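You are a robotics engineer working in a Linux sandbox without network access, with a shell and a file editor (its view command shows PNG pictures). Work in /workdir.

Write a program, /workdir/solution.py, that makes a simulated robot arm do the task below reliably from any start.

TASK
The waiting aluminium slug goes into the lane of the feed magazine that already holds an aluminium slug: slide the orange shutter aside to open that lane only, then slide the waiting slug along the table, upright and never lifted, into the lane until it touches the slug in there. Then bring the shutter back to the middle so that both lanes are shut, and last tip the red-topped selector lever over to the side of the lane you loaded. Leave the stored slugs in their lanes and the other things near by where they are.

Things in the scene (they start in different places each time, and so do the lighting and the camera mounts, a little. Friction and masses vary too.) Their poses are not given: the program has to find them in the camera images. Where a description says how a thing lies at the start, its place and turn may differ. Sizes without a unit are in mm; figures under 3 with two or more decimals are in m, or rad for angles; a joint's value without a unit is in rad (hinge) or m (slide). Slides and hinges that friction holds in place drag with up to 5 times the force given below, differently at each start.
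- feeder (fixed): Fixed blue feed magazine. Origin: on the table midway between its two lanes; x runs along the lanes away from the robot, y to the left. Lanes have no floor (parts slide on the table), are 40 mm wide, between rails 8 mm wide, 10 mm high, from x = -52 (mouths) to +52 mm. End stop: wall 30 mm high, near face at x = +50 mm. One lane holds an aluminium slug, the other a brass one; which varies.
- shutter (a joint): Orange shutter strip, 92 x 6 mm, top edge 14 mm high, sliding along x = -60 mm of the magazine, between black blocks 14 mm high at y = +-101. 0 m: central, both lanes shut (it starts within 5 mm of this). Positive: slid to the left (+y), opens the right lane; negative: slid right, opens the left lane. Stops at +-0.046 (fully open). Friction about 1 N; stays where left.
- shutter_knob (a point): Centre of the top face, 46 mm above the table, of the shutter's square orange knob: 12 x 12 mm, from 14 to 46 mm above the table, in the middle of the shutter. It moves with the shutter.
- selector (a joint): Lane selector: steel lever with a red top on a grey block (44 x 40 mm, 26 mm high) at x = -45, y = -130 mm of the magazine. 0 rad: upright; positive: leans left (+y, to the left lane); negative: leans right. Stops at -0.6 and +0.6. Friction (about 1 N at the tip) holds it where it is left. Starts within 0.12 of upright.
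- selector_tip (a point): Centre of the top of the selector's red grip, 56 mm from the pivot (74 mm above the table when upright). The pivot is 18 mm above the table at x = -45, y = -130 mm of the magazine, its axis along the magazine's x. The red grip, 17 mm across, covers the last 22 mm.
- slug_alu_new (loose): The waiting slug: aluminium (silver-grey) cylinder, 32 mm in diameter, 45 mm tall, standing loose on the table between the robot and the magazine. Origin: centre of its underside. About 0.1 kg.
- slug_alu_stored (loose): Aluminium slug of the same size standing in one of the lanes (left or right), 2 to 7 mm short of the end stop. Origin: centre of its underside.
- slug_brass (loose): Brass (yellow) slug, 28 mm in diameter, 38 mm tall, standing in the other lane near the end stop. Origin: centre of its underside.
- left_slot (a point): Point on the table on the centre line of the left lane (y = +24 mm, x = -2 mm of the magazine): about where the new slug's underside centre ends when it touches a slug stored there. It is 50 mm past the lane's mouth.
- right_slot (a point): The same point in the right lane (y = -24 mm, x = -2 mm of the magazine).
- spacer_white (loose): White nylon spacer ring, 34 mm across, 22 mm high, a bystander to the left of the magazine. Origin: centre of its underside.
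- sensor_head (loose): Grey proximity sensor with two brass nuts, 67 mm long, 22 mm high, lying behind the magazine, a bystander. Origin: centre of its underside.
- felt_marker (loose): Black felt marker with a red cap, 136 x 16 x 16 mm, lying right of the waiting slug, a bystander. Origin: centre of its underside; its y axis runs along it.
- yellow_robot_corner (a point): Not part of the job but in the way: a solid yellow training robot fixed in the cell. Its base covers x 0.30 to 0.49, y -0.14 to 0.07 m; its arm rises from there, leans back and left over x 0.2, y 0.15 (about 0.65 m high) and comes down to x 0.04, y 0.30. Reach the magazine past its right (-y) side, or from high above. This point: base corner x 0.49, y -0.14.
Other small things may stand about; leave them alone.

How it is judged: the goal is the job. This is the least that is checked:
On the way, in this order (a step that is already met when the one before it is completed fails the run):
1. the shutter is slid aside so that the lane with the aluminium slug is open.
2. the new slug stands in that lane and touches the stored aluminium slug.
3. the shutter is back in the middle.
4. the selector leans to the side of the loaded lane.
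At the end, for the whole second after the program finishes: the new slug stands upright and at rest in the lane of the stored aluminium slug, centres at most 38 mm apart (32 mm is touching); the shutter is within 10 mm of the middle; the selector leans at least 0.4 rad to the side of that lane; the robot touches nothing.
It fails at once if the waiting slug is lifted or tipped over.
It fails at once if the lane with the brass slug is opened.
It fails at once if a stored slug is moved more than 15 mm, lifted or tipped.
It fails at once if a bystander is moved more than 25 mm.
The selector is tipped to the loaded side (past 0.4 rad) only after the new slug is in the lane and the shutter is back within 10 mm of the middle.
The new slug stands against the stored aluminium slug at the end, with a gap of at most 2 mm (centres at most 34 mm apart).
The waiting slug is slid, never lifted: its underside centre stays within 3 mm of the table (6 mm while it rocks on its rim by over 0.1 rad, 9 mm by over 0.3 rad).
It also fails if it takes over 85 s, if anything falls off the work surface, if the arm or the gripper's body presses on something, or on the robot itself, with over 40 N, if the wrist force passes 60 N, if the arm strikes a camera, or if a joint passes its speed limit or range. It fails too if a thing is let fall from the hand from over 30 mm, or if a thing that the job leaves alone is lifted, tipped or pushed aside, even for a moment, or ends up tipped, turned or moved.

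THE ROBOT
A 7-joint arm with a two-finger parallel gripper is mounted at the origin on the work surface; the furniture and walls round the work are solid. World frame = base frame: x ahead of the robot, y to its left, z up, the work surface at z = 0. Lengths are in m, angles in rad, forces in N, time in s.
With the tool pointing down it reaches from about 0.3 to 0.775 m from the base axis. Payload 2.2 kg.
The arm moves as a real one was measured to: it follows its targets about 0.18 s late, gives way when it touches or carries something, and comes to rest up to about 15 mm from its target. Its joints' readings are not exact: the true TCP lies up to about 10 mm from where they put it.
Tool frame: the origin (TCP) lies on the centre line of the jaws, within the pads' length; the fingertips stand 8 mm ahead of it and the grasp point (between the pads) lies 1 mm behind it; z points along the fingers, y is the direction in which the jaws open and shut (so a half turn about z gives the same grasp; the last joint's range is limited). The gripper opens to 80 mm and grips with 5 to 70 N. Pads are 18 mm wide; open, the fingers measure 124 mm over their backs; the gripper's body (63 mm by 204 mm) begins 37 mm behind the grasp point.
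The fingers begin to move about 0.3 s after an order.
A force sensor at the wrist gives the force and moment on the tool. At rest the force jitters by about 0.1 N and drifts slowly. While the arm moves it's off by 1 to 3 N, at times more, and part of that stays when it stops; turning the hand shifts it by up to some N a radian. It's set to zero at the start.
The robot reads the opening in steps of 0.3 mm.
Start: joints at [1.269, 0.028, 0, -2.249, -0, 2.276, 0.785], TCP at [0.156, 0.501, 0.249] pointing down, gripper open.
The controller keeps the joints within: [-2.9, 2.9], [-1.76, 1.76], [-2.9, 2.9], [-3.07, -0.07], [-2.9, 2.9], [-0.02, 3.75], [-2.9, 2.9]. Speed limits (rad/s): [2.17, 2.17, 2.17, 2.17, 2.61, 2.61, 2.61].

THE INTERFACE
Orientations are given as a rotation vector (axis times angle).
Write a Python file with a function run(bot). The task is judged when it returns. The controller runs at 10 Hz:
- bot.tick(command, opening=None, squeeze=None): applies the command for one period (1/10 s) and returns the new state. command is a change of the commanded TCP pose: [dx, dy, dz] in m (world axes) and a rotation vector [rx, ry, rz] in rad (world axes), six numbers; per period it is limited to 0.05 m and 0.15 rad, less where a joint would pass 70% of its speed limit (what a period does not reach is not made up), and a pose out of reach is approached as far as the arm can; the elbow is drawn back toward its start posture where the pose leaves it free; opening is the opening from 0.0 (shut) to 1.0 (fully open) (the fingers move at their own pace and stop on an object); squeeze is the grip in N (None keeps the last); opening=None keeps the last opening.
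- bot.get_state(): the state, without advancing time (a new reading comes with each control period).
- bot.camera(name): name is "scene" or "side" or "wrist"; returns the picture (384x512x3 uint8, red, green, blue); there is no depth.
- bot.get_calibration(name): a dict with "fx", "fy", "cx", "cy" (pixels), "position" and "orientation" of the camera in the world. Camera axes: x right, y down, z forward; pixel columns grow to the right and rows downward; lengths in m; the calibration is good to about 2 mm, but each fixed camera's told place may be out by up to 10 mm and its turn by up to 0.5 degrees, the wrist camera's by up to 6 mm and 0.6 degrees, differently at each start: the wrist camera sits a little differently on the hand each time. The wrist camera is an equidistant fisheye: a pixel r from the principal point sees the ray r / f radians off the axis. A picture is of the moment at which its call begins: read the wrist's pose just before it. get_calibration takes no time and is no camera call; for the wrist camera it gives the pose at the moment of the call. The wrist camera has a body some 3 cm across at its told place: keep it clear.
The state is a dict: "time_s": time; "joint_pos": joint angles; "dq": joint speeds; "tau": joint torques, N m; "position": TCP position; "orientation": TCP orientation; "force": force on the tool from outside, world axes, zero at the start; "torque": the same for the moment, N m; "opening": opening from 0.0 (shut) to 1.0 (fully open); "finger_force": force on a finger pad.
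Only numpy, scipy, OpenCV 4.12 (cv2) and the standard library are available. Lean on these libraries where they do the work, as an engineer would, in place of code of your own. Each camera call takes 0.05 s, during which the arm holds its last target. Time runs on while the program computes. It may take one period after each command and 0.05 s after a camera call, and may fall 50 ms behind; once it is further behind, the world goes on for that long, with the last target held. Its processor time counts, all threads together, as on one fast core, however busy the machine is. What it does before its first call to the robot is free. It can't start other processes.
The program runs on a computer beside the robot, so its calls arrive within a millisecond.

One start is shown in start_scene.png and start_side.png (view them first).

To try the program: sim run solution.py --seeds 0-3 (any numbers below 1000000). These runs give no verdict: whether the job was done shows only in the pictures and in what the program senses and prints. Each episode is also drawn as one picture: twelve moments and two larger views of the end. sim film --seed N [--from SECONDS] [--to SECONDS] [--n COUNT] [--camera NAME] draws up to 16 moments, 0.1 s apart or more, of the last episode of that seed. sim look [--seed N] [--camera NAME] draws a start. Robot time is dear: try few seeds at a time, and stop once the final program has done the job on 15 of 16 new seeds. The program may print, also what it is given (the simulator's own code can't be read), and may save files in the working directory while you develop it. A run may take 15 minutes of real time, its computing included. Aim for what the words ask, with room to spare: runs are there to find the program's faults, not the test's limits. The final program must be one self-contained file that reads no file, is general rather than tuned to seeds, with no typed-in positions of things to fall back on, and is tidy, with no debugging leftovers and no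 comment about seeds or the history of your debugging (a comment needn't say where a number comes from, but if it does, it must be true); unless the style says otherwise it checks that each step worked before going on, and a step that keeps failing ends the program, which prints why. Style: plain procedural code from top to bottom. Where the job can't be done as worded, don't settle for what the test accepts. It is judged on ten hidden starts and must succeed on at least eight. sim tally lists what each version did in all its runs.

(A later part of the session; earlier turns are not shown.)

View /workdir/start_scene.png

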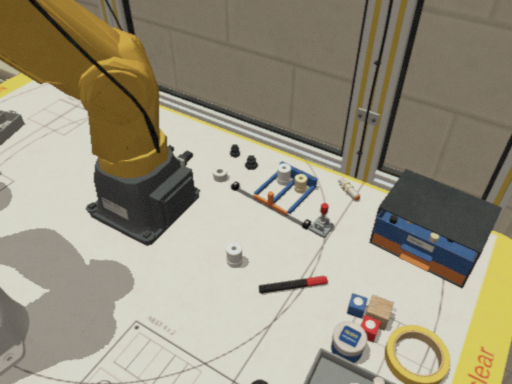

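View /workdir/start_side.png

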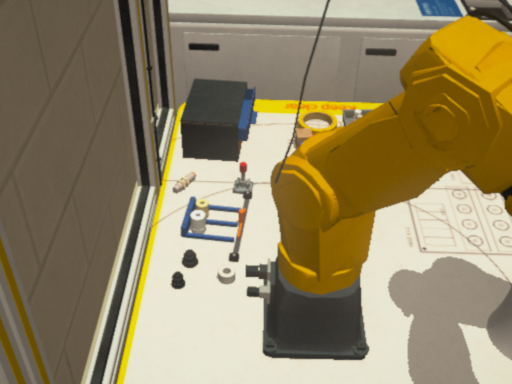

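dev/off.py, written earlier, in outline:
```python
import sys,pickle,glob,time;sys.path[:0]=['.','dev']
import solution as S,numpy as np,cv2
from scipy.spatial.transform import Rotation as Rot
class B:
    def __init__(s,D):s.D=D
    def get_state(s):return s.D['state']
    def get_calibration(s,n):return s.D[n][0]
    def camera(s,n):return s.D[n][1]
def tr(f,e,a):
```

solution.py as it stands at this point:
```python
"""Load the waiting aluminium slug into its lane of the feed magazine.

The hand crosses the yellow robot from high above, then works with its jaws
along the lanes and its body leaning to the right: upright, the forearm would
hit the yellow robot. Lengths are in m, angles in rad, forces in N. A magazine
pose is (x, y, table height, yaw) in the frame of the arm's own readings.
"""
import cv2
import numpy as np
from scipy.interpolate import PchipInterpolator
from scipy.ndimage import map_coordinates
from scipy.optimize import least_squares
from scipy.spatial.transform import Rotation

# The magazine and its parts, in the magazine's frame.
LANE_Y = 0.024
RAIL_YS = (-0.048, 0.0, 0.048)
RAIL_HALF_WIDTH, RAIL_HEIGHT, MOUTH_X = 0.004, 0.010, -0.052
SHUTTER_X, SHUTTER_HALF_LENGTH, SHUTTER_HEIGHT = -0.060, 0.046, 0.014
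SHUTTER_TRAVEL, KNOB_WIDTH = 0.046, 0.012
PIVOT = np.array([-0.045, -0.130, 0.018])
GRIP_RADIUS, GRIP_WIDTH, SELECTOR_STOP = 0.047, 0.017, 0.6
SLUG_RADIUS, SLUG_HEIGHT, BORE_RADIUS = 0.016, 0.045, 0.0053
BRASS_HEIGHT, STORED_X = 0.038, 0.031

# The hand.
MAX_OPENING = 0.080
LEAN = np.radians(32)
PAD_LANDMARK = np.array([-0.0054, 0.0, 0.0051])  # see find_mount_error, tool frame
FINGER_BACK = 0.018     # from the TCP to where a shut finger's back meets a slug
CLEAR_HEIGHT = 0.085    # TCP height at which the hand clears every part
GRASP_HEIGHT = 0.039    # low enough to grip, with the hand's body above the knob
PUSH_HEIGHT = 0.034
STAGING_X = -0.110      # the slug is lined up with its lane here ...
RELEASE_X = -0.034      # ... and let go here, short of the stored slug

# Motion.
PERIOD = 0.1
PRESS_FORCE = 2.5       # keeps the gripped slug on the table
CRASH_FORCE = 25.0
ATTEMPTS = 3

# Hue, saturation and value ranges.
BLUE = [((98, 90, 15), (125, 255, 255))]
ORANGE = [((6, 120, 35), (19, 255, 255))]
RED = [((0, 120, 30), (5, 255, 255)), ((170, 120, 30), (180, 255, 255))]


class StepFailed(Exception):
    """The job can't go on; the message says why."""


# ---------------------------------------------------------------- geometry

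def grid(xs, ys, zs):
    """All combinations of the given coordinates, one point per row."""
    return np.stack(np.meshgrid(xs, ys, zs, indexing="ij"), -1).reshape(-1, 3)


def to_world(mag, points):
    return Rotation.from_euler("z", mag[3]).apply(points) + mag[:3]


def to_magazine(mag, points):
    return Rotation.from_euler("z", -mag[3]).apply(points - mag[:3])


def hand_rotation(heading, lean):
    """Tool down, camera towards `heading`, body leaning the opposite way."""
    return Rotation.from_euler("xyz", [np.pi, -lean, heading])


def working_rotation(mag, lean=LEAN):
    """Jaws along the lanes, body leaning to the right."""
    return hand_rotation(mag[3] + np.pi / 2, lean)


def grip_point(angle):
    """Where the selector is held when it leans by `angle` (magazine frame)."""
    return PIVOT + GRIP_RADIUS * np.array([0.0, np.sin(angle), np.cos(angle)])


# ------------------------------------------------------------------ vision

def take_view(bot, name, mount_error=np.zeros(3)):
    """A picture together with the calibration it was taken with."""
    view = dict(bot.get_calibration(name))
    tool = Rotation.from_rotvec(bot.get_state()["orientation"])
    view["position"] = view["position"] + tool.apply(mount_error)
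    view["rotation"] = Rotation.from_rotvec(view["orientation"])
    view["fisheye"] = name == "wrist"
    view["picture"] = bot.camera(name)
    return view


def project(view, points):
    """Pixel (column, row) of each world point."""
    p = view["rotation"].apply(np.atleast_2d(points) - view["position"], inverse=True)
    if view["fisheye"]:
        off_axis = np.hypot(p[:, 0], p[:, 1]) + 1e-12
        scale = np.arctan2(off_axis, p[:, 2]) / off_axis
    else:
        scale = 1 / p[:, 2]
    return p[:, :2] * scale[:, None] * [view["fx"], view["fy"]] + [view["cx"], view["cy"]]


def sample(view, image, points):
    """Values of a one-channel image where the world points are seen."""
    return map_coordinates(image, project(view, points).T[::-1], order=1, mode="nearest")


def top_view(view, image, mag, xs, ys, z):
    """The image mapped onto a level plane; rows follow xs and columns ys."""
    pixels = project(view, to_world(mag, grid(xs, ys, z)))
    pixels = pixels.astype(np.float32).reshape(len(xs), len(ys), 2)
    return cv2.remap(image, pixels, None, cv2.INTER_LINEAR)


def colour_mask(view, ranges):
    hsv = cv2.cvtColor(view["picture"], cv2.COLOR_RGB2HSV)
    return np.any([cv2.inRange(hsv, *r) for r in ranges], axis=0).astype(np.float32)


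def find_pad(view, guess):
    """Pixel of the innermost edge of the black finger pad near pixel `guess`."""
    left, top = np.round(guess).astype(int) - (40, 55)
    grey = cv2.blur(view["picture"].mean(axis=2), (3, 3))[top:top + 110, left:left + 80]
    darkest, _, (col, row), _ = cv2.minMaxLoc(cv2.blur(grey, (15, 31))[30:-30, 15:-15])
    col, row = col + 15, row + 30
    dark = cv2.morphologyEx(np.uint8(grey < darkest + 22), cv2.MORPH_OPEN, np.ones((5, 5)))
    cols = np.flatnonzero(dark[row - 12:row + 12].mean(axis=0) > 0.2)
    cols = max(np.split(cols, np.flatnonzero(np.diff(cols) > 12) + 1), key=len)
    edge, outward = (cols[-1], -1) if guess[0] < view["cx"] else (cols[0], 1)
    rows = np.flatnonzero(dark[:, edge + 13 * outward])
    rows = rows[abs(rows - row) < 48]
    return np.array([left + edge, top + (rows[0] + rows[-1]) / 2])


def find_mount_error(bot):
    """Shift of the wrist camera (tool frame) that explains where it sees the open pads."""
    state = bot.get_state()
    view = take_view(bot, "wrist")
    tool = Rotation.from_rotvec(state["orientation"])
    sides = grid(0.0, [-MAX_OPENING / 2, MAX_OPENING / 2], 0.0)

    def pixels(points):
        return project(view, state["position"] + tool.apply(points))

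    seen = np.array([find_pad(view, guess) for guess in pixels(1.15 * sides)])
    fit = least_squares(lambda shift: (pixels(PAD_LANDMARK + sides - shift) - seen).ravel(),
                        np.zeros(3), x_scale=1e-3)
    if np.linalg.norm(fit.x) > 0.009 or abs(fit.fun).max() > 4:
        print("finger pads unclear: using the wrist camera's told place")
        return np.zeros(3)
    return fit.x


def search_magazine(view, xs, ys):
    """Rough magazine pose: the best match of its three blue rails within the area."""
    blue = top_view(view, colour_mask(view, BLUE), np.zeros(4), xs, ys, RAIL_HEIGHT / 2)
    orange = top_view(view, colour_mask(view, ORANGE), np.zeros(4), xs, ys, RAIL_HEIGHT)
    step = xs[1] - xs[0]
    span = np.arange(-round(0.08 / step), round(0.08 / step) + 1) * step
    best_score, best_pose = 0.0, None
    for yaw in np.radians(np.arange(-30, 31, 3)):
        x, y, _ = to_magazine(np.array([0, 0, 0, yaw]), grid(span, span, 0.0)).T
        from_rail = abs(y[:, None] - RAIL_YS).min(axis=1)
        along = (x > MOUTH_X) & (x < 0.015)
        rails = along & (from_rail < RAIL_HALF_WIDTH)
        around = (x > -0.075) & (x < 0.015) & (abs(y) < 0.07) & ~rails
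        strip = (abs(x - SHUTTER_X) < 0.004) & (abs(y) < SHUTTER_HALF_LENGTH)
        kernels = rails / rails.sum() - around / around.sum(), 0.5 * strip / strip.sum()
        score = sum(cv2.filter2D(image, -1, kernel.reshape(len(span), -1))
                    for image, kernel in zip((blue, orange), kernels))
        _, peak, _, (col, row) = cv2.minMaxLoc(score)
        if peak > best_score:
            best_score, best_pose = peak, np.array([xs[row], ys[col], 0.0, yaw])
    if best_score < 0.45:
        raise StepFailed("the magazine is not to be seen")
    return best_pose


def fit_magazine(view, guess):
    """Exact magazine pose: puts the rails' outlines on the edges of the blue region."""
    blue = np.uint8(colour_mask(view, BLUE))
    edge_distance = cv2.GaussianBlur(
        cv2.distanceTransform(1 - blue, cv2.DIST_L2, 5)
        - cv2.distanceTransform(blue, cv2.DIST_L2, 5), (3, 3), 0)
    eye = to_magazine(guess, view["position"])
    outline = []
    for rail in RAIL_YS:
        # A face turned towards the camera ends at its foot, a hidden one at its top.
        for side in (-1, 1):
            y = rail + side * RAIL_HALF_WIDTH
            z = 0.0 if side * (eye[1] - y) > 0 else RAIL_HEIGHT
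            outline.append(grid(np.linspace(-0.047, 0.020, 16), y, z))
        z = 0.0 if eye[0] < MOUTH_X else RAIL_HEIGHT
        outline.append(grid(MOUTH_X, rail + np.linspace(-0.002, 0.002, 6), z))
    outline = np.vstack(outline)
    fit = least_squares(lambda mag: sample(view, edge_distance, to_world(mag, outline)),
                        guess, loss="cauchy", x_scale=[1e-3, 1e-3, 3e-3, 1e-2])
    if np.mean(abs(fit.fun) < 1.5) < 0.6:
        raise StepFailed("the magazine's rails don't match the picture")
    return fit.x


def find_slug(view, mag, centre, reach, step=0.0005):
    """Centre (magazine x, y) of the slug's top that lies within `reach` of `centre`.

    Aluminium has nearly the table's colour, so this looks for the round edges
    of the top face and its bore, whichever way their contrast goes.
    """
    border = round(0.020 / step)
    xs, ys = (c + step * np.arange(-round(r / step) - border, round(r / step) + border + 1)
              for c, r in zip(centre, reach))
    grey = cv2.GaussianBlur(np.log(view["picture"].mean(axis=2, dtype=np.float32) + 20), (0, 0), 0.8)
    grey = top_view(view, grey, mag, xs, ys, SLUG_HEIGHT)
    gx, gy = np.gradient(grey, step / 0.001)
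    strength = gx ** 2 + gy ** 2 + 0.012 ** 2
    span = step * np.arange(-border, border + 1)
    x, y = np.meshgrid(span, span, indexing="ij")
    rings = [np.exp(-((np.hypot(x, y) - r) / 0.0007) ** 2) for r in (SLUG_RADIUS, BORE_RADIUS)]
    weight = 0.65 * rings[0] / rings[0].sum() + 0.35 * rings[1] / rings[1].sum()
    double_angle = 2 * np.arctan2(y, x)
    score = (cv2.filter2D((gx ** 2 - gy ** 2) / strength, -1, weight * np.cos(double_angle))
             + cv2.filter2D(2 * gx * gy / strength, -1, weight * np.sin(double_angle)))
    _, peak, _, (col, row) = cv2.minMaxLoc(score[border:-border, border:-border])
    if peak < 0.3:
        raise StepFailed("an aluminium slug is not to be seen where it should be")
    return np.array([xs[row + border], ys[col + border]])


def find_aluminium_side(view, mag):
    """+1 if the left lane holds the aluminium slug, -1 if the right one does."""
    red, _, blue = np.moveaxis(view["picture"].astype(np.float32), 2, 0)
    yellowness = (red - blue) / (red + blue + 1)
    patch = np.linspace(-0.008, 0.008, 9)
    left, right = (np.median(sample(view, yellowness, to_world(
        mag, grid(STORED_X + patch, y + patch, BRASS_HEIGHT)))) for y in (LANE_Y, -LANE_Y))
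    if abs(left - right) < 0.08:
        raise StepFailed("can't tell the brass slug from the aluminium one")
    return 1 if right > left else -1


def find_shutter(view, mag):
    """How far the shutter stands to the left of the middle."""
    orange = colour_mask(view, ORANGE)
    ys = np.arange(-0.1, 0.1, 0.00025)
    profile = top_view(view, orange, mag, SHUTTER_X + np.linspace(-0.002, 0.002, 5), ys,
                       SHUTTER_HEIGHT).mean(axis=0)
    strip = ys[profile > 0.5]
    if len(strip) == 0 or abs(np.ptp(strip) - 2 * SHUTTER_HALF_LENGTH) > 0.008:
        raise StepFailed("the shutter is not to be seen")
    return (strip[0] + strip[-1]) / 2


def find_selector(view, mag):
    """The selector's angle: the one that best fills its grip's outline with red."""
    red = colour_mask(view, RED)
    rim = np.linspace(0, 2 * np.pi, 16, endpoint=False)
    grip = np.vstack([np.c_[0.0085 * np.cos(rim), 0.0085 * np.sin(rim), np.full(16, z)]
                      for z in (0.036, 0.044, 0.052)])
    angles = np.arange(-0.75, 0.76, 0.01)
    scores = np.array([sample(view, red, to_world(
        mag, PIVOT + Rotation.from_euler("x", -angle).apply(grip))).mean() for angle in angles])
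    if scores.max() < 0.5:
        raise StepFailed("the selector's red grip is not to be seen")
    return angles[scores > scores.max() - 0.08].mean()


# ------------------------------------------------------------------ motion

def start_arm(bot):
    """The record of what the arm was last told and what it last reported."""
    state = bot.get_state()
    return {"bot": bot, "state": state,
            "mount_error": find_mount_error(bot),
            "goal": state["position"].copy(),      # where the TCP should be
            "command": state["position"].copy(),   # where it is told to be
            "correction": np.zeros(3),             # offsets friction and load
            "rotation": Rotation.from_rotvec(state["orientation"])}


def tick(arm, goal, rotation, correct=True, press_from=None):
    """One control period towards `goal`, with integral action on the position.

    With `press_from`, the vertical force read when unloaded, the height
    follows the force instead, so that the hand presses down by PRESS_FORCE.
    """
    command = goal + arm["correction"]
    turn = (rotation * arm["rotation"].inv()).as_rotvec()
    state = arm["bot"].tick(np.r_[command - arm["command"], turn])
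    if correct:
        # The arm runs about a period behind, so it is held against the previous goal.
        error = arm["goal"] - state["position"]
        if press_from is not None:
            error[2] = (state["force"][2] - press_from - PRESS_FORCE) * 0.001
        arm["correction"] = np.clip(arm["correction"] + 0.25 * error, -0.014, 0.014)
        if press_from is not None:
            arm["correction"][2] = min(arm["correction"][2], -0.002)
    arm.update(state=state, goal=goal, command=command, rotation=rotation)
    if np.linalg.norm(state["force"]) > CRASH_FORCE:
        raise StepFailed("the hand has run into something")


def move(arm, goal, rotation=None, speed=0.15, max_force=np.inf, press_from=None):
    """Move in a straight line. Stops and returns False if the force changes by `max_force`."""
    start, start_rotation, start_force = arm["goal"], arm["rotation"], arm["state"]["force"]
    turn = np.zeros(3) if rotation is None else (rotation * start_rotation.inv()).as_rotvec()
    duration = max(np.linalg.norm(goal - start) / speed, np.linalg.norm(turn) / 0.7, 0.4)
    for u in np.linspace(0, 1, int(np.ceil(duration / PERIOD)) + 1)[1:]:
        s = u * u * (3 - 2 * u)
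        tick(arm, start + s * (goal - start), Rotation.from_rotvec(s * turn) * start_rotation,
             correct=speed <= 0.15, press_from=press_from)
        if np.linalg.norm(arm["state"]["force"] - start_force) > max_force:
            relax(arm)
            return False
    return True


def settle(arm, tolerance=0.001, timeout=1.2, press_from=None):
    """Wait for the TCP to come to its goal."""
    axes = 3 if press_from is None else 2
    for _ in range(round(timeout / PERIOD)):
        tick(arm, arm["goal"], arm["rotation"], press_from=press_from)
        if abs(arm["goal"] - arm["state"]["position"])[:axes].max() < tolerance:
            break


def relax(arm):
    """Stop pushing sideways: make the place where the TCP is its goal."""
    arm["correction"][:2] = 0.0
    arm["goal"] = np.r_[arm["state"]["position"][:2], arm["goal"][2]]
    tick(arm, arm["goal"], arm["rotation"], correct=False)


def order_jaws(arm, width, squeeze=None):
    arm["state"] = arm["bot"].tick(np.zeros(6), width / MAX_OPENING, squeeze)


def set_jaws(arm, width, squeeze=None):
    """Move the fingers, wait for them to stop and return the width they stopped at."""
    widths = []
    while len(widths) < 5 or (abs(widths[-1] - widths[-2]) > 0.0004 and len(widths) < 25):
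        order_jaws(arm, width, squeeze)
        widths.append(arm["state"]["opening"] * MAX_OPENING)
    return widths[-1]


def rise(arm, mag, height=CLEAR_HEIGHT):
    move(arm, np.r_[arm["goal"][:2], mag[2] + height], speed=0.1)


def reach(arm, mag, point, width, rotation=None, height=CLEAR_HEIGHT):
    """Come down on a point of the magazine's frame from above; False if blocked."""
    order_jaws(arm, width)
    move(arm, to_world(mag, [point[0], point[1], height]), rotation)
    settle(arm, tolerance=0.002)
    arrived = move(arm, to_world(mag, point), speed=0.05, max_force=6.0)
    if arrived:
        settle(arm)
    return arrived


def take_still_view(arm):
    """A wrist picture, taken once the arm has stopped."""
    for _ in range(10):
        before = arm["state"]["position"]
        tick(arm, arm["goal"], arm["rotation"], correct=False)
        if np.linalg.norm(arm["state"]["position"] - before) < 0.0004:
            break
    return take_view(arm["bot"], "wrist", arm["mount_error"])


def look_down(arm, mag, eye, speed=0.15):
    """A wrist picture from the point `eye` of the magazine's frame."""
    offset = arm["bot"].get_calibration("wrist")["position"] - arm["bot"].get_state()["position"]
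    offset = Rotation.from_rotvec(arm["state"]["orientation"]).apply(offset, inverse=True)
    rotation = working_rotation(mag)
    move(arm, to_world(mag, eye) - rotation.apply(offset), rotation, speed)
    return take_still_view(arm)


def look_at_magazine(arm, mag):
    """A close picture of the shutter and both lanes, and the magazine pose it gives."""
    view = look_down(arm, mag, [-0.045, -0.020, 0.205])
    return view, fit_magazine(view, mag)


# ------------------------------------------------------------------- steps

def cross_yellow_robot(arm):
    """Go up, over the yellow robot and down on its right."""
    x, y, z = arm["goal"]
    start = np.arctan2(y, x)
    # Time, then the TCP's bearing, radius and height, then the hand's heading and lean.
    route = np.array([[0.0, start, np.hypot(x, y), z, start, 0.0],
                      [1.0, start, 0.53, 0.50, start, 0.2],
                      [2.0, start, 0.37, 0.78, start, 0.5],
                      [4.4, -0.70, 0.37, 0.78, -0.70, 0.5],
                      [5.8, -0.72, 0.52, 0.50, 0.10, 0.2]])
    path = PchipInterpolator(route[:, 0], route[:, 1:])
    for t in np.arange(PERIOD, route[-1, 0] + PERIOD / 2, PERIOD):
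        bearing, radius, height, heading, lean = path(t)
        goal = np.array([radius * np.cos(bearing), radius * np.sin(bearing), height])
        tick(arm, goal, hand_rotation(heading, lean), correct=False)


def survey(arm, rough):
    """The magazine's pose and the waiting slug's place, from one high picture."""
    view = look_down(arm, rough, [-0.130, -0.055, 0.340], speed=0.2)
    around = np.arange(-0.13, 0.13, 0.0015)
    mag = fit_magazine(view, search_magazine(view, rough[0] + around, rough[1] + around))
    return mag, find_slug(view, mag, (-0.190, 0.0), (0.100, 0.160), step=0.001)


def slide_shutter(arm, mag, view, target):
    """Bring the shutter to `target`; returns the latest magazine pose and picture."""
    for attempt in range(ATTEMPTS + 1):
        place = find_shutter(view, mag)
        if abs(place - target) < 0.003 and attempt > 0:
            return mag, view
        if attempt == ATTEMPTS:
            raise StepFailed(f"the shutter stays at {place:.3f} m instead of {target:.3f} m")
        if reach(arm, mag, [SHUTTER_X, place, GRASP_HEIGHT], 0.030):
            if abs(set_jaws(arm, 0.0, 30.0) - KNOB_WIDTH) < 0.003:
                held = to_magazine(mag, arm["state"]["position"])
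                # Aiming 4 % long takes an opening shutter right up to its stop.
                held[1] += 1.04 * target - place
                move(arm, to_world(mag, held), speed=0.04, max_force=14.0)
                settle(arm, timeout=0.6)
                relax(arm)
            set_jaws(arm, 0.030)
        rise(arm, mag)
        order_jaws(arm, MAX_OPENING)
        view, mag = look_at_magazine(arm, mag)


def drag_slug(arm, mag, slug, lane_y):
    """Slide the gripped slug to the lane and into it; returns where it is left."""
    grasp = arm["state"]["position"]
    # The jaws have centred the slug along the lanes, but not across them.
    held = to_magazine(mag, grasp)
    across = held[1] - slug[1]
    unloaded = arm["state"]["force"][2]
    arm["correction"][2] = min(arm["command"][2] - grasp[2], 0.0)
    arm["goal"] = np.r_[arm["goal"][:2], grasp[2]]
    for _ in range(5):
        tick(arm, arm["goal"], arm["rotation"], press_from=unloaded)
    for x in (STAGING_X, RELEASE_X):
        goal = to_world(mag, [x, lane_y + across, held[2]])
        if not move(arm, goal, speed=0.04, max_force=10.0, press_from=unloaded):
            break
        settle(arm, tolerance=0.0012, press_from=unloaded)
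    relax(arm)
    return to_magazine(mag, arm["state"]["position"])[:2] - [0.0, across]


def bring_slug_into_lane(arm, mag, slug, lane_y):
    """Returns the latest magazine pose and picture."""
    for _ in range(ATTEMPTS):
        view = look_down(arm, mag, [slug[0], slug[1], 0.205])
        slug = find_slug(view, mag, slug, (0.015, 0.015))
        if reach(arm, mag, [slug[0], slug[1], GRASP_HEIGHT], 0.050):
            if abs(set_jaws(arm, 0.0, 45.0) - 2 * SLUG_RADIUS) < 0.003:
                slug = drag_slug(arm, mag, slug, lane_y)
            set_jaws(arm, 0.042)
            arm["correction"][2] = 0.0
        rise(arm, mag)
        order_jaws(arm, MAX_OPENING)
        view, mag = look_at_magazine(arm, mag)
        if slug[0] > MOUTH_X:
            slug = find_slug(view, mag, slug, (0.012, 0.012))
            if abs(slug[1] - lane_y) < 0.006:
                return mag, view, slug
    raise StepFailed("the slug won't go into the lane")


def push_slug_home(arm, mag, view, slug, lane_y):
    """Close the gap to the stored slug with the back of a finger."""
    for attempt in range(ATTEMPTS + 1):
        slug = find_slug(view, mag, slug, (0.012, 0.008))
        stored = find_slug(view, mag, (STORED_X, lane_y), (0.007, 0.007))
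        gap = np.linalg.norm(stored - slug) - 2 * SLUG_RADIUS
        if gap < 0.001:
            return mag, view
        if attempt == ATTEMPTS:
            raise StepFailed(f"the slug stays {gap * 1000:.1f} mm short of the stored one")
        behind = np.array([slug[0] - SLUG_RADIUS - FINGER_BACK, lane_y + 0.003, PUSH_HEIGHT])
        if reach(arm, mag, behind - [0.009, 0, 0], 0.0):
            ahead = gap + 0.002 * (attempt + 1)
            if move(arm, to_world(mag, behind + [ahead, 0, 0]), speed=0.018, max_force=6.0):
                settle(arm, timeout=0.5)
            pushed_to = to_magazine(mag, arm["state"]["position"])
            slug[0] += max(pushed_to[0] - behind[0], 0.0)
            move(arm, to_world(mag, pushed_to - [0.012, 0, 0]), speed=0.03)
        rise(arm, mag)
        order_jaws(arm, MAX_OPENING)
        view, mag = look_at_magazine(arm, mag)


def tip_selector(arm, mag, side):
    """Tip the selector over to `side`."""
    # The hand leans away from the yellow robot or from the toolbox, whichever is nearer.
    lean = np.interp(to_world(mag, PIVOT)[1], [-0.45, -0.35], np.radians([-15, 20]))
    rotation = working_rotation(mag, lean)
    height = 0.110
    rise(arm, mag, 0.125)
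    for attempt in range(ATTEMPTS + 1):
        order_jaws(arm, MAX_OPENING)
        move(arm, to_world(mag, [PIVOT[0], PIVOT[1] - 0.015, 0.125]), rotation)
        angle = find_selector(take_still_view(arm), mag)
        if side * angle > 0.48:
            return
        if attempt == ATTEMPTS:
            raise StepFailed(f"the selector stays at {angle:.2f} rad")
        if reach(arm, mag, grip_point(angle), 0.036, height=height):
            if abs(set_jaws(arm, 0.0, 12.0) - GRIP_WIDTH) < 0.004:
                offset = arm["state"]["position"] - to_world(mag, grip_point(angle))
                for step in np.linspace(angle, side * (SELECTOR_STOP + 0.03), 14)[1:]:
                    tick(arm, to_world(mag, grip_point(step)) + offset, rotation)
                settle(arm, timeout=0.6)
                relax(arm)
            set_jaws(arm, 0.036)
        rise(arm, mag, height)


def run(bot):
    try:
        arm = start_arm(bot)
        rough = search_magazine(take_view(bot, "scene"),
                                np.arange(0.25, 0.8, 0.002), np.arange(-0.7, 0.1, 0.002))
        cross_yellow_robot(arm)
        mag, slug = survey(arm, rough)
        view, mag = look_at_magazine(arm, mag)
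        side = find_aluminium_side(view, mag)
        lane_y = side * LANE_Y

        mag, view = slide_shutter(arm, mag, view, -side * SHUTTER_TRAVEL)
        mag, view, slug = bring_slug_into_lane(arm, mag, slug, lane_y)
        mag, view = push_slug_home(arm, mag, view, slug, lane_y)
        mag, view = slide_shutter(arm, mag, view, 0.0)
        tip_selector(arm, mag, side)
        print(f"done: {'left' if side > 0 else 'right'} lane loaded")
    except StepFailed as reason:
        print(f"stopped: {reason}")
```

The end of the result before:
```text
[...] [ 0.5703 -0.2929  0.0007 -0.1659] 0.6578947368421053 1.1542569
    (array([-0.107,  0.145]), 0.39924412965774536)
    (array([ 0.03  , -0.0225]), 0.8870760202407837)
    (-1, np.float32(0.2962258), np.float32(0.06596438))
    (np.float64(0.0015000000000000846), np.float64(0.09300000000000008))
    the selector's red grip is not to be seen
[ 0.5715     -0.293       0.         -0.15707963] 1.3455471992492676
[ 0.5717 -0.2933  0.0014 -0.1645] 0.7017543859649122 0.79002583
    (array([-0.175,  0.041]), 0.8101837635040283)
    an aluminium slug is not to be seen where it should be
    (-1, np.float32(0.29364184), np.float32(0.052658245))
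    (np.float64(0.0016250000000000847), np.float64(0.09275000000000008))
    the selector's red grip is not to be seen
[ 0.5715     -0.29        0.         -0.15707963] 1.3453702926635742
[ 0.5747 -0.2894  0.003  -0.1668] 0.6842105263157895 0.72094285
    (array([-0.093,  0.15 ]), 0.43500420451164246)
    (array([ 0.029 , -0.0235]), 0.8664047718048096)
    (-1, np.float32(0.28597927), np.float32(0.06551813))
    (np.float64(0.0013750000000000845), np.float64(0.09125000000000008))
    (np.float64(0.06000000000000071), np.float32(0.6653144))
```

```bash
cd /workdir; cat > dev/o2.py <<'E'
from off import *
log,P=pickle.load(open('data/feel.pkl','rb'));e=S.find_mount_error(B(pickle.load(open('data/start_104801.pkl','rb'))))
o=[]
for k,(u,w) in ((6,(190,200)),(1,(230,10))):
    v=S.take_view(B(P[k]),'wrist',e);a=np.arange(-.13,.13,.0015)
    m=S.fit_magazine(v,S.search_magazine(v,.58+a,-.28+a));print(last['fit'].fun.reshape(3,-1).round(1))
    if k==1:u,w=210,10
    im=v['picture'][...,::-1].copy();im=cv2.resize(im,None,fx=3,fy=3,interpolation=0)
    mk=cv2.resize(S.colour_mask(v,S.BLUE).astype('u1'),None,fx=3,fy=3,interpolation=0);cv2.drawContours(im,cv2.findContours(mk,1,1)[0],-1,(0,255,255))
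    for p in S.project(v,S.to_world(m,last['outline'])):cv2.circle(im,tuple((p*3+1).round().astype(int)),2,(0,0,255),-1)
    o.append(cv2.resize(im[w*3:w*3+840,u*3:u*3+840],None,fx=1,fy=1)) 
o[0]=np.vstack([o[0],np.zeros((840-len(o[0]),840,3),'u1')])
r=[]
for i in (0,3,4,9):
    D=pickle.load(open(sorted(glob.glob('data/start*'))[i],'rb'));v=S.take_view(B(D),'scene');im=v['picture'][140:245,230:335,::-1]
    r.append(cv2.resize(im,None,fx=4,fy=4,interpolation=0));h=cv2.cvtColor(v['picture'],cv2.COLOR_RGB2HSV)
    print(h[195,250:310:1,:2].T)
cv2.imwrite('pics/t.png',np.vstack([np.hstack(o),np.hstack(r)]))
E
python3 dev/o2.py
```

View /workdir/pics/t.png

```text
[[ 0.   0.2  0.1 -0.2 -0.6  0.5  0.  -0.6  0.3 -0.1  0.4  0.2  0.2  0.3
  -0.2  0.3  3.   2.7  2.9  3.1  2.8  2.7  3.1  2.5  2.8  3.3  2.7  3.2
   2.8  3.   3.   2.7 -0.2 -0.4 -0.4 -0.   0.3  0.3]
 [ 1.   0.9  0.9  0.9  1.5  1.3  1.2  1.7  1.4  1.   0.8  1.3  0.7  1.4
   1.3  1.3  2.2  2.3  2.5  2.1  1.9  2.1  2.3  1.9  2.   2.4  1.7  2.1
   2.5  2.   1.9  2.  -0.4 -0.5 -0.1  0.1 -0.   0.1]
 [ 0.5  0.5  1.5 -0.1  1.1  0.9  0.8  0.4  0.4  1.1  0.8  0.5  1.3  1.
   0.6  0.5  0.2  0.3  0.5  0.7  0.9  0.3 -0.   0.3  0.5  0.8  0.6  0.
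   0.4  0.8  0.8  0.2  0.5  0.2 -0.  -0.3 -0.3  0.2]]
[[ 0.8  0.5  0.1  0.5  0.2  0.1 -0.1 -0.4 -0.1 -0.5 -0.5 -0.5  6.9 15.2
  23.6 32.   2.9  2.9  3.3  3.1  3.2  3.1  3.2  3.6  3.3  3.5  3.8  4.1
   9.8 17.4 25.6 33.8  0.4  0.2  0.1 -0.   0.2  0.7]
 [ 0.8  1.   1.   0.9  0.9  0.7  0.7  0.8  0.7  0.6  0.4  0.5  0.2  0.5
  -0.3  0.2  2.6  2.5  2.7  2.7  2.7  2.6  3.   3.1  2.9  3.   2.9  3.1
   2.8  2.8  6.6 11.2  0.2 -0.4 -0.5  0.1  0.1 -0.1]
 [-0.   0.7  0.9  0.4  0.6  1.2  0.9  1.1  0.7  0.2  0.8  0.5  0.6  1.
   0.6  0.3  0.9  0.8  0.6  0.4  0.1 -0.1  0.9  0.5  1.   0.9  0.4  0.9
   0.6  0.3  0.6  0.2 -0.  -0.3 -0.1 -0.2 -0.  -0.2]]
[[ 21  23  21  21  21  15  12  11  11  11  11  11  16  20  19  20  22  24
  107 108 109 109 109 110 113  23  21  21  24  21  20  21  19  23  21  23
   21  21  21  20  23  24  20  14 113 108 108 109 109 110 111  90  17  21
   19  21  19  22  23  21]
 [ 22  21  21  21  22  45 106 134 147 146 139 101  40  24  21  23  20   7
   26  75  98  95  83  59  10  20  22  22  21  21  23  21  22  21  21  22
   22  21  23  21  24  25  27  21   8  66  93 101  97  76  50   2  22  23
   22  21  22  20  21  22]]
[[ 48  92 103 105 104  68  23  21  20  22  24  23  21  18  19  21  19  19
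   18  18  19  22  28 101 105 105 105  23  25  30  33  33  33  33  33  32
   27  24  24  45  93  99  97  98  95 104 101  82  48  41  39  39  38  39
   37  38  38  37  39  31]
 [ 20  25  79  92  67   9  34  39  43  37  34  39  41  44  45  44  41  41
   43  47  42  41  24  20  79  95  45  54  71  58  57  57  56  57  58  58
   63  71  63  11  32  41  43  35  36  41  45  31  25  26  26  26  24  26
   26  25  25  26  25  26]]
[[ 21  19  18  19  20  18  13  10  11  11  11  11  14  18  20  20  19  20
   20  19 110 107 109 110 110 108  15  20  19  20  20  20  20  19  19  19
   18  20  20  19  20  19  20  18  18  15 107 107 108 108 108 109  17  20
   20  18  20  18  18  20]
 [ 18  30  34  35  33  37  68 122 148 147 142 114  62  36  33  33  34  33
   32  24  16  65  80  80  69  30  18  29  33  34  33  35  33  37  38  39
   36  37  37  35  36  34  36  39  35  21  27  71  88  90  78  37  13  32
   35  35  35  34  34  34]]
[[ 26  36  42  39  43  45  45  49  97 107 106 106 106 106  81  51  43  45
   41  42  40  41  38  32  21  20  23  35  39  42  42  39  43  56  98 106
  106 106 106 108  90  51  47  41  47  47  42  39  33  23  21  19  21  19
   21  17  21  24  23  19]
 [ 17  18  15  14  12  13  13  11  21  84 109 107  95  56  16  11  12  13
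   14  13  12  14  15  17  34  43  26  17  13  13  13  13  12  10  23  78
  109 106 102  66  16  11  12  10  12  12  13  13  16  26  29  26  27  31
   30  30  30  27  31  28]]
```

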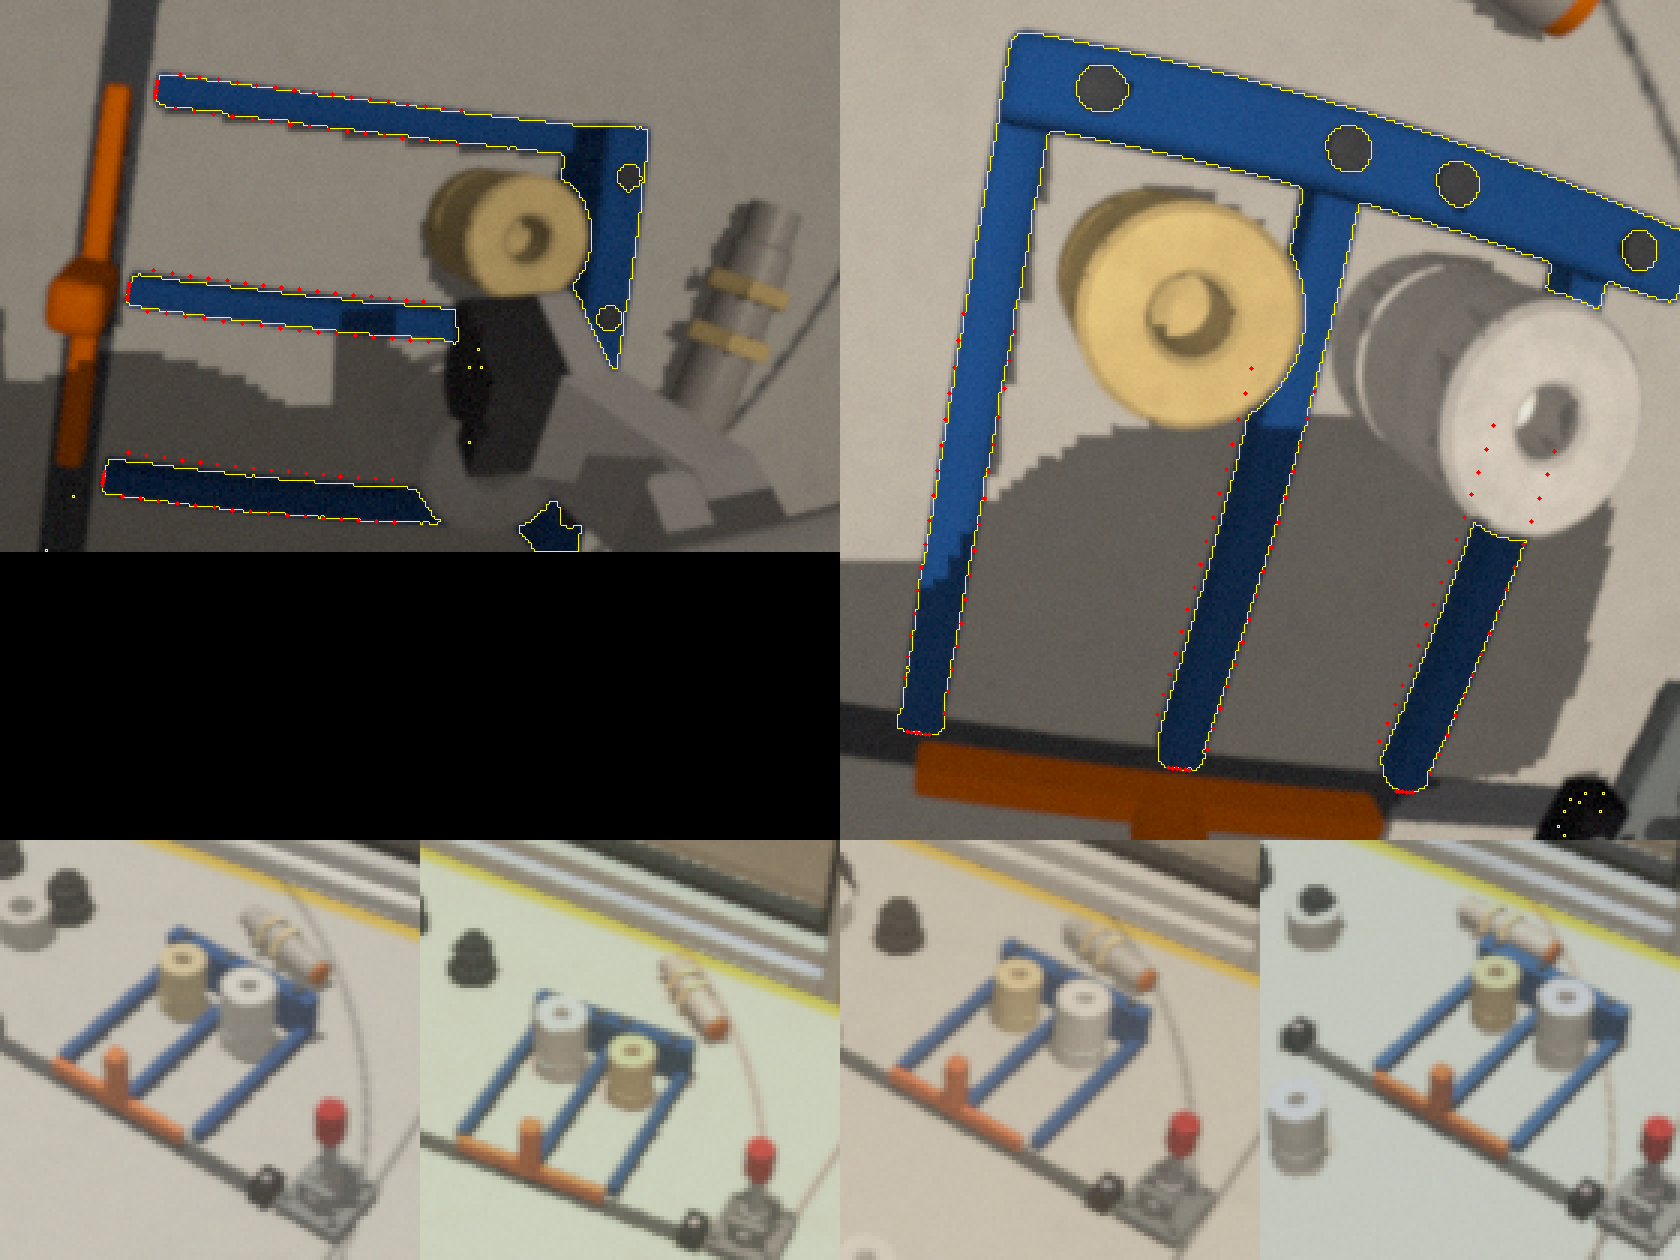

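```bash
cd /workdir; python3 - <<'E'
s=open('solution.py').read()
def rep(a,b):
    global s
    assert s.count(a)==1,a
    s=s.replace(a,b)
rep("RAIL_HALF_WIDTH, RAIL_HEIGHT, MOUTH_X = 0.004, 0.010, -0.052","RAIL_HALF_WIDTH, RAIL_HEIGHT, RAIL_ROUNDING, MOUTH_X = 0.004, 0.010, 0.002, -0.052")
rep("BLUE = [((98, 90, 15)","BLUE = [((98, 65, 15)")
rep('''    view["picture"] = bot.camera(name)
''','''    picture = bot.camera(name)
    # The table fills most of the picture: take its colour for white.
    white = np.percentile(picture[::4, ::4], 70, axis=(0, 1))
    view["picture"] = cv2.transform(picture, np.diag(white.mean() / white))
''')
rep('"""A picture together with','"""A white-balanced picture together with')
rep('''        kernels = rails / rails.sum() - around / around.sum(), 0.5 * strip / strip.sum()
''','''        kernels = [part / part.sum() - (near & ~part) / (near & ~part).sum()
                   for part in (rails, strip)]
''')
rep("around = (x > -0.075) & (x < 0.015) & (abs(y) < 0.07) & ~rails","near = (x > -0.078) & (x < 0.015) & (abs(y) < 0.07)")
rep("best_score < 0.45","best_score < 0.8")
rep("the best match of its three blue rails within","the best match of its rails and shutter within")
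a=s.index("def fit_magazine");b=s.index("def find_slug")
s=s[:a]+'''def rail_outline(eye):
    """Points on the outlines of the rails' sides and ends, as seen from `eye`."""
    def outline(points, outward):
        # A face turned towards the eye ends at its foot, a hidden one at its top.
        core = points - RAIL_ROUNDING * outward
        across = (eye - core[0]) @ outward
        core[:, 2] = RAIL_ROUNDING if across > 0 else RAIL_HEIGHT - RAIL_ROUNDING
        normal = outward * eye[2] - [0.0, 0.0, across]
        return core + RAIL_ROUNDING * normal / np.linalg.norm(normal)

    parts = []
    for rail in RAIL_YS:
        for side in (-1, 1):
            flank = grid(np.linspace(-0.047, 0.015, 16), rail + side * RAIL_HALF_WIDTH, 0.0)
            parts.append(outline(flank, np.array([0.0, side, 0.0])))
        end = grid(MOUTH_X, rail + np.linspace(-0.002, 0.002, 6), 0.0)
        parts.append(outline(end, np.array([-1.0, 0.0, 0.0])))
    return np.vstack(parts)


def fit_magazine(view, guess):
    """Exact magazine pose: puts the rails' outlines on the edges of the blue region."""
    blue = cv2.morphologyEx(np.uint8(colour_mask(view, BLUE)), cv2.MORPH_OPEN, np.ones((3, 3)))
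    edge_distance = cv2.GaussianBlur(
        cv2.distanceTransform(1 - blue, cv2.DIST_L2, 5)
        - cv2.distanceTransform(blue, cv2.DIST_L2, 5), (3, 3), 0)
    outline = rail_outline(to_magazine(guess, view["position"]))
    fit = least_squares(lambda mag: sample(view, edge_distance, to_world(mag, outline)),
                        guess, loss="cauchy", x_scale=[1e-3, 1e-3, 3e-3, 1e-2])
    if np.mean(abs(fit.fun) < 1.5) < 0.6:
        raise StepFailed("the magazine's rails don't match the picture")
    return fit.x


'''+s[b:]
open('solution.py','w').write(s)
E
python3 dev/off.py; python3 dev/o2.py | head -18
```

```text
[ 0.568 -0.286  0.    -0.157] 1.39 0.5 [ 2.9 -3.   2.8] [ 0.  -0.5  0.   0.4]
[ 0.546 -0.318  0.     0.105] 1.55 0.5 [-0.1 -3.5  2.1] [-0.   0.2 -0.  -0.2]
[ 0.604 -0.292  0.    -0.105] 1.69 0.52 [ 4.2 -1.5  0.6] [-0.1  1.1 -0.1 -1.1]
[ 0.574 -0.28   0.     0.052] 1.47 0.53 [0.9 1.3 2. ] [-0.1  1.3 -0.1 -1.2]
[ 0.594 -0.272  0.    -0.105] 1.21 0.53 [ 3.5  2.6 -1.9] [ 0.  -0.1  0.   0.1]
[ 0.596 -0.318  0.    -0.157] 1.7 0.51 [ 5.3 -2.5 -1.4] [-0.1  0.8 -0.1 -0.8]
[ 0.534 -0.284  0.    -0.105] 1.51 0.52 [-0.7  0.7  2.3] [-0.   0.1 -0.  -0.1]
[ 0.626 -0.232  0.    -0.052] 1.58 0.5 [-0.2 -3.   4.6] [ 0.  -0.3  0.   0.3]
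[ 0.622 -0.242  0.     0.105] 1.67 0.5 [1.8 2.7 2.2] [-0.   0.2 -0.  -0.2]
[ 0.59  -0.31   0.    -0.105] 1.41 0.51 [-0.5 -1.1 -4.7] [ 0.  -0.3  0.   0.3]
[ 0.626 -0.292  0.    -0.052] 1.64 0.5 [-4.9 -2.4 -2.1] [-0.1  0.9 -0.1 -0.9]
[ 0.574 -0.272  0.     0.   ] 1.75 0.5 [-1.  -1.5  3.3] [-0.   0.2 -0.  -0.2]
finger pads unclear: using the wrist camera's told place
[ 0.04992534 -0.88695729 -0.10651883  4.42931084  0.74659129] [2.56748263 2.50603918 2.88807495 1.54755093 0.76598595] [0.  1.1 1.8 1.9 2.3 2.5 2.6 2.6 2.7 2.9 2.9 3.1 3.2 3.3 3.3 3.5 3.5 3.6
 3.6 3.6 3.7 3.8 3.9 3.9 4.  4.1 4.1 4.1 4.1 4.2 4.2 4.4 4.7 4.7 4.9 5.
 5.  5.2 5.3 5.4 5.5 5.6 5.7 5.8 5.8 5.9 6.  6.  6.  6.1 6.2 6.2 6.3 6.4
 6.4 6.5 6.6 6.6 6.7 6.8] [0.  0.  0.  0.1 0.1 0.1 0.2 0.2 0.2 0.2 0.2 0.2 0.2 0.3 0.3 0.3 0.3 0.3
 0.4 0.4 0.5 0.5 0.5 0.5 0.5 0.6 0.6 0.6 0.6 0.6 0.6 0.6 0.7 0.7 0.7 0.7
 0.8 0.8 0.8 0.8 0.8 0.8 0.9 0.9 0.9 0.9 1.  1.  1.  1.  1.1 1.2 1.2 1.2
 1.2 1.3 1.4 1.8 3.  5.2]
[ 0.57       -0.296       0.         -0.15707963] 1.814266324043274
[ 0.5702 -0.2956  0.0023 -0.1629] 0.9298245614035088 0.17732117
    (array([-0.174,  0.04 ]), 0.8145229816436768)
    (array([ 0.0285, -0.0225]), 0.8553832769393921)
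    (-1, np.float32(0.23124345), np.float32(-0.0071594184))
    (np.float64(0.0016250000000000847), np.float64(0.09175000000000008))
    the selector's red grip is not to be seen
[ 0.57       -0.293       0.         -0.15707963] 1.7684338092803955
[ 0.5701 -0.2927  0.0036 -0.1647] 0.9122807017543859 0.1389052
    (array([-0.106,  0.144]), 0.4116929769515991)
    (array([ 0.0295, -0.022 ]), 0.8643581867218018)
    (-1, np.float32(0.22320117), np.float32(-0.010266034))
    (np.float64(0.0016250000000000847), np.float64(0.09175000000000008))
    the selector's red grip is not to be seen
[ 0.5715     -0.293       0.         -0.15707963] 1.821898102760315
[ 0.5716 -0.2932  0.0039 -0.1651] 1.0 0.2144073
    (array([-0.173,  0.041]), 0.7688040733337402)
    (array([ 0.0295, -0.02  ]), 0.3067508339881897)
    (-1, np.float32(0.2248936), np.float32(-0.016270015))
    (np.float64(0.002000000000000085), np.float64(0.09150000000000008))
    the selector's red grip is not to be seen
[ 0.5715     -0.29        0.         -0.15707963] 1.786392092704773
[ 0.5747 -0.2894  0.0047 -0.1673] 0.9298245614035088 -0.042173214
    (array([-0.091,  0.148]), 0.41037213802337646)
    (array([ 0.029 , -0.0225]), 0.8361403346061707)
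    (-1, np.float32(0.21823005), np.float32(-0.00823486))
    (np.float64(0.002000000000000085), np.float64(0.09000000000000008))
    (np.float64(0.060000000000000706), np.float32(0.6981581))
[[-0.4  0.  -0.   0.1 -0.3  0.1  0.2 -0.4  0.4 -0.3  0.5 -0.3  0.3  0.7
  -0.1  0.4  0.4  0.5  0.6  0.   0.4 -0.3 -0.   0.5  0.3  0.4 -0.4  0.4
  -0.2  0.6  0.  -0.5  0.3  0.1 -0.1 -0.3 -0.5 -0.7]
 [ 0.9  0.9  0.7  0.4  0.9  1.   0.7  0.7  1.1  0.6  0.8  0.8  0.3  0.9
   1.4  0.9  0.2  0.   0.3  0.6  0.9  0.3  0.4  0.8  0.9  0.4  0.2  0.1
   0.8 -0.   0.7 -0.  -0.2 -0.4 -0.6 -0.5  0.   0.2]
 [-0.  -0.  -0.1 -0.4  0.4  0.3 -0.1 -0.4  0.2  0.3 -0.1 -0.6  0.4 -0.
   0.1  0.4  0.4  0.4 -0.4 -0.2  0.1  0.4  0.2 -0.1 -0.1  0.3 -0.2 -0.4
   0.1  0.5 -0.5 -0.   0.8  0.6  0.3  0.1 -0.2 -0.4]]
[[-0.2  0.4 -0.  -0.3 -0.4 -0.4 -0.5 -0.6 -0.3 -0.5 -0.9 -0.8  0.4  7.1
  14.6 22.1 -0.8 -0.8 -0.8 -0.7 -0.6 -0.4 -0.6 -0.4 -0.4 -0.1 -0.2 -0.2
   2.1  9.1 16.4 24.   0.8  0.7  0.6  0.4  0.3  0.1]
 [ 0.3  0.3  0.2  0.1  0.5  0.3 -0.1  0.   0.1  0.  -0.5 -0.4 -0.2 -0.
  -0.3 -0.8 -0.3 -0.  -0.3  0.1 -0.1 -0.2 -0.2 -0.2 -0.2  0.  -0.3 -0.
   0.3  0.6  0.1  3.8 -0.  -0.3 -0.5 -0.4  0.2  0.2]
 [-0.1  0.2 -0.1 -0.3 -0.   0.1 -0.2  0.1 -0.2 -0.1  0.7 -0.1 -0.   0.1
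   0.9  0.2  0.3  0.2  0.2  0.1 -0.1 -0.3 -0.2  0.6  0.3 -0.1  0.3  0.5
  -0.  -0.2  0.3 -0.3  0.3 -0.1 -0.4 -0.8 -1.  -0.8]]
```

```bash
cd /workdir; python3 - <<'E'
s=open('solution.py').read()
def rep(a,b):
    global s
    assert s.count(a)==1,a
    s=s.replace(a,b)
rep("[-0.45, -0.35], np.radians([-15, 20]))","[-0.45, -0.38], [-0.2, LEAN])")
rep('''    height = 0.110
    rise(arm, mag, 0.125)
''','''    height = 0.110
''')
rep('''        order_jaws(arm, MAX_OPENING)
        move(arm, to_world(mag, [PIVOT[0], PIVOT[1] - 0.015, 0.125]), rotation)
        angle = find_selector(take_still_view(arm), mag)
''','''        view = look_down(arm, mag, [PIVOT[0], -0.090, 0.250])
        mag = fit_magazine(view, mag)
        angle = find_selector(view, mag)
''')
rep("0.036, height=height)","0.036, rotation, height)")
rep('''        rise(arm, mag, height)
''','''        rise(arm, mag, height)
        order_jaws(arm, MAX_OPENING)
''')
rep("peak < 0.3","peak < 0.45")
open('solution.py','w').write(s)
E
cat > dev/wrap.py <<'E'


import pickle as _pk
_run=run;_L=dict(ticks=[],views=[],calls=[]);_B=[None]
def _wrap(n):
    f=globals()[n]
    def g(*a,**k):
        t0=_B[0].get_state()['time_s']
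        r=f(*a,**k)
        if n=='take_view':_L['views'].append((t0,{x:y for x,y in r.items()},_B[0].get_state()))
        elif n=='tick':_L['ticks'].append((a[0]['goal'].copy(),a[0]['command'].copy(),a[0]['state'],k.get('press_from')))
        else:
            _L['calls'].append((t0,n,r,len(_L['views'])-1,[x for x in a if not isinstance(x,dict)] if n!='find_mount_error' else []))
            print('%.1f'%t0,n,np.round(np.array(r,float)*(1 if n in('find_selector','reach','find_aluminium_side') else 1e3),2 if n=='find_selector' else 1),end='; ')
        return r
    globals()[n]=g
for _n in 'take_view tick find_mount_error fit_magazine find_slug find_shutter find_selector find_aluminium_side set_jaws reach drag_slug'.split():_wrap(_n)
def run(bot):
    _B[0]=bot
    try:_run(bot)
    finally:
        name='data/run_%d.pkl'%int(abs(bot.get_calibration('scene')['position'][0])*1e6);print(name);_pk.dump(_L,open(name,'wb'))
E
cat > go.sh <<'E'
cat solution.py dev/wrap.py > logged.py; sim run logged.py --seeds $1
E
sh go.sh 0
```

```text
seed 0: ran (12.3 s, 0.4 s of it while the program computed)
  peaks (forces smoothed over 0.04 s; joint_speed as a share of its limit): {'wrist_N': 1.82, 'joint_speed': 0.52}
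  printed:
    0.0 find_mount_error [ 2.9 -3.   2.8]; 9.2 fit_magazine [ 5.704e+02 -2.987e+02 -5.000e-01 -1.615e+02]; 9.2 find_slug [-175.   41.]; stopped: the magazine's rails don't match the picture
    data/run_104801.pkl
seed 0 drawn, picture: /workdir/pics/film_17_0.png
1 run
```

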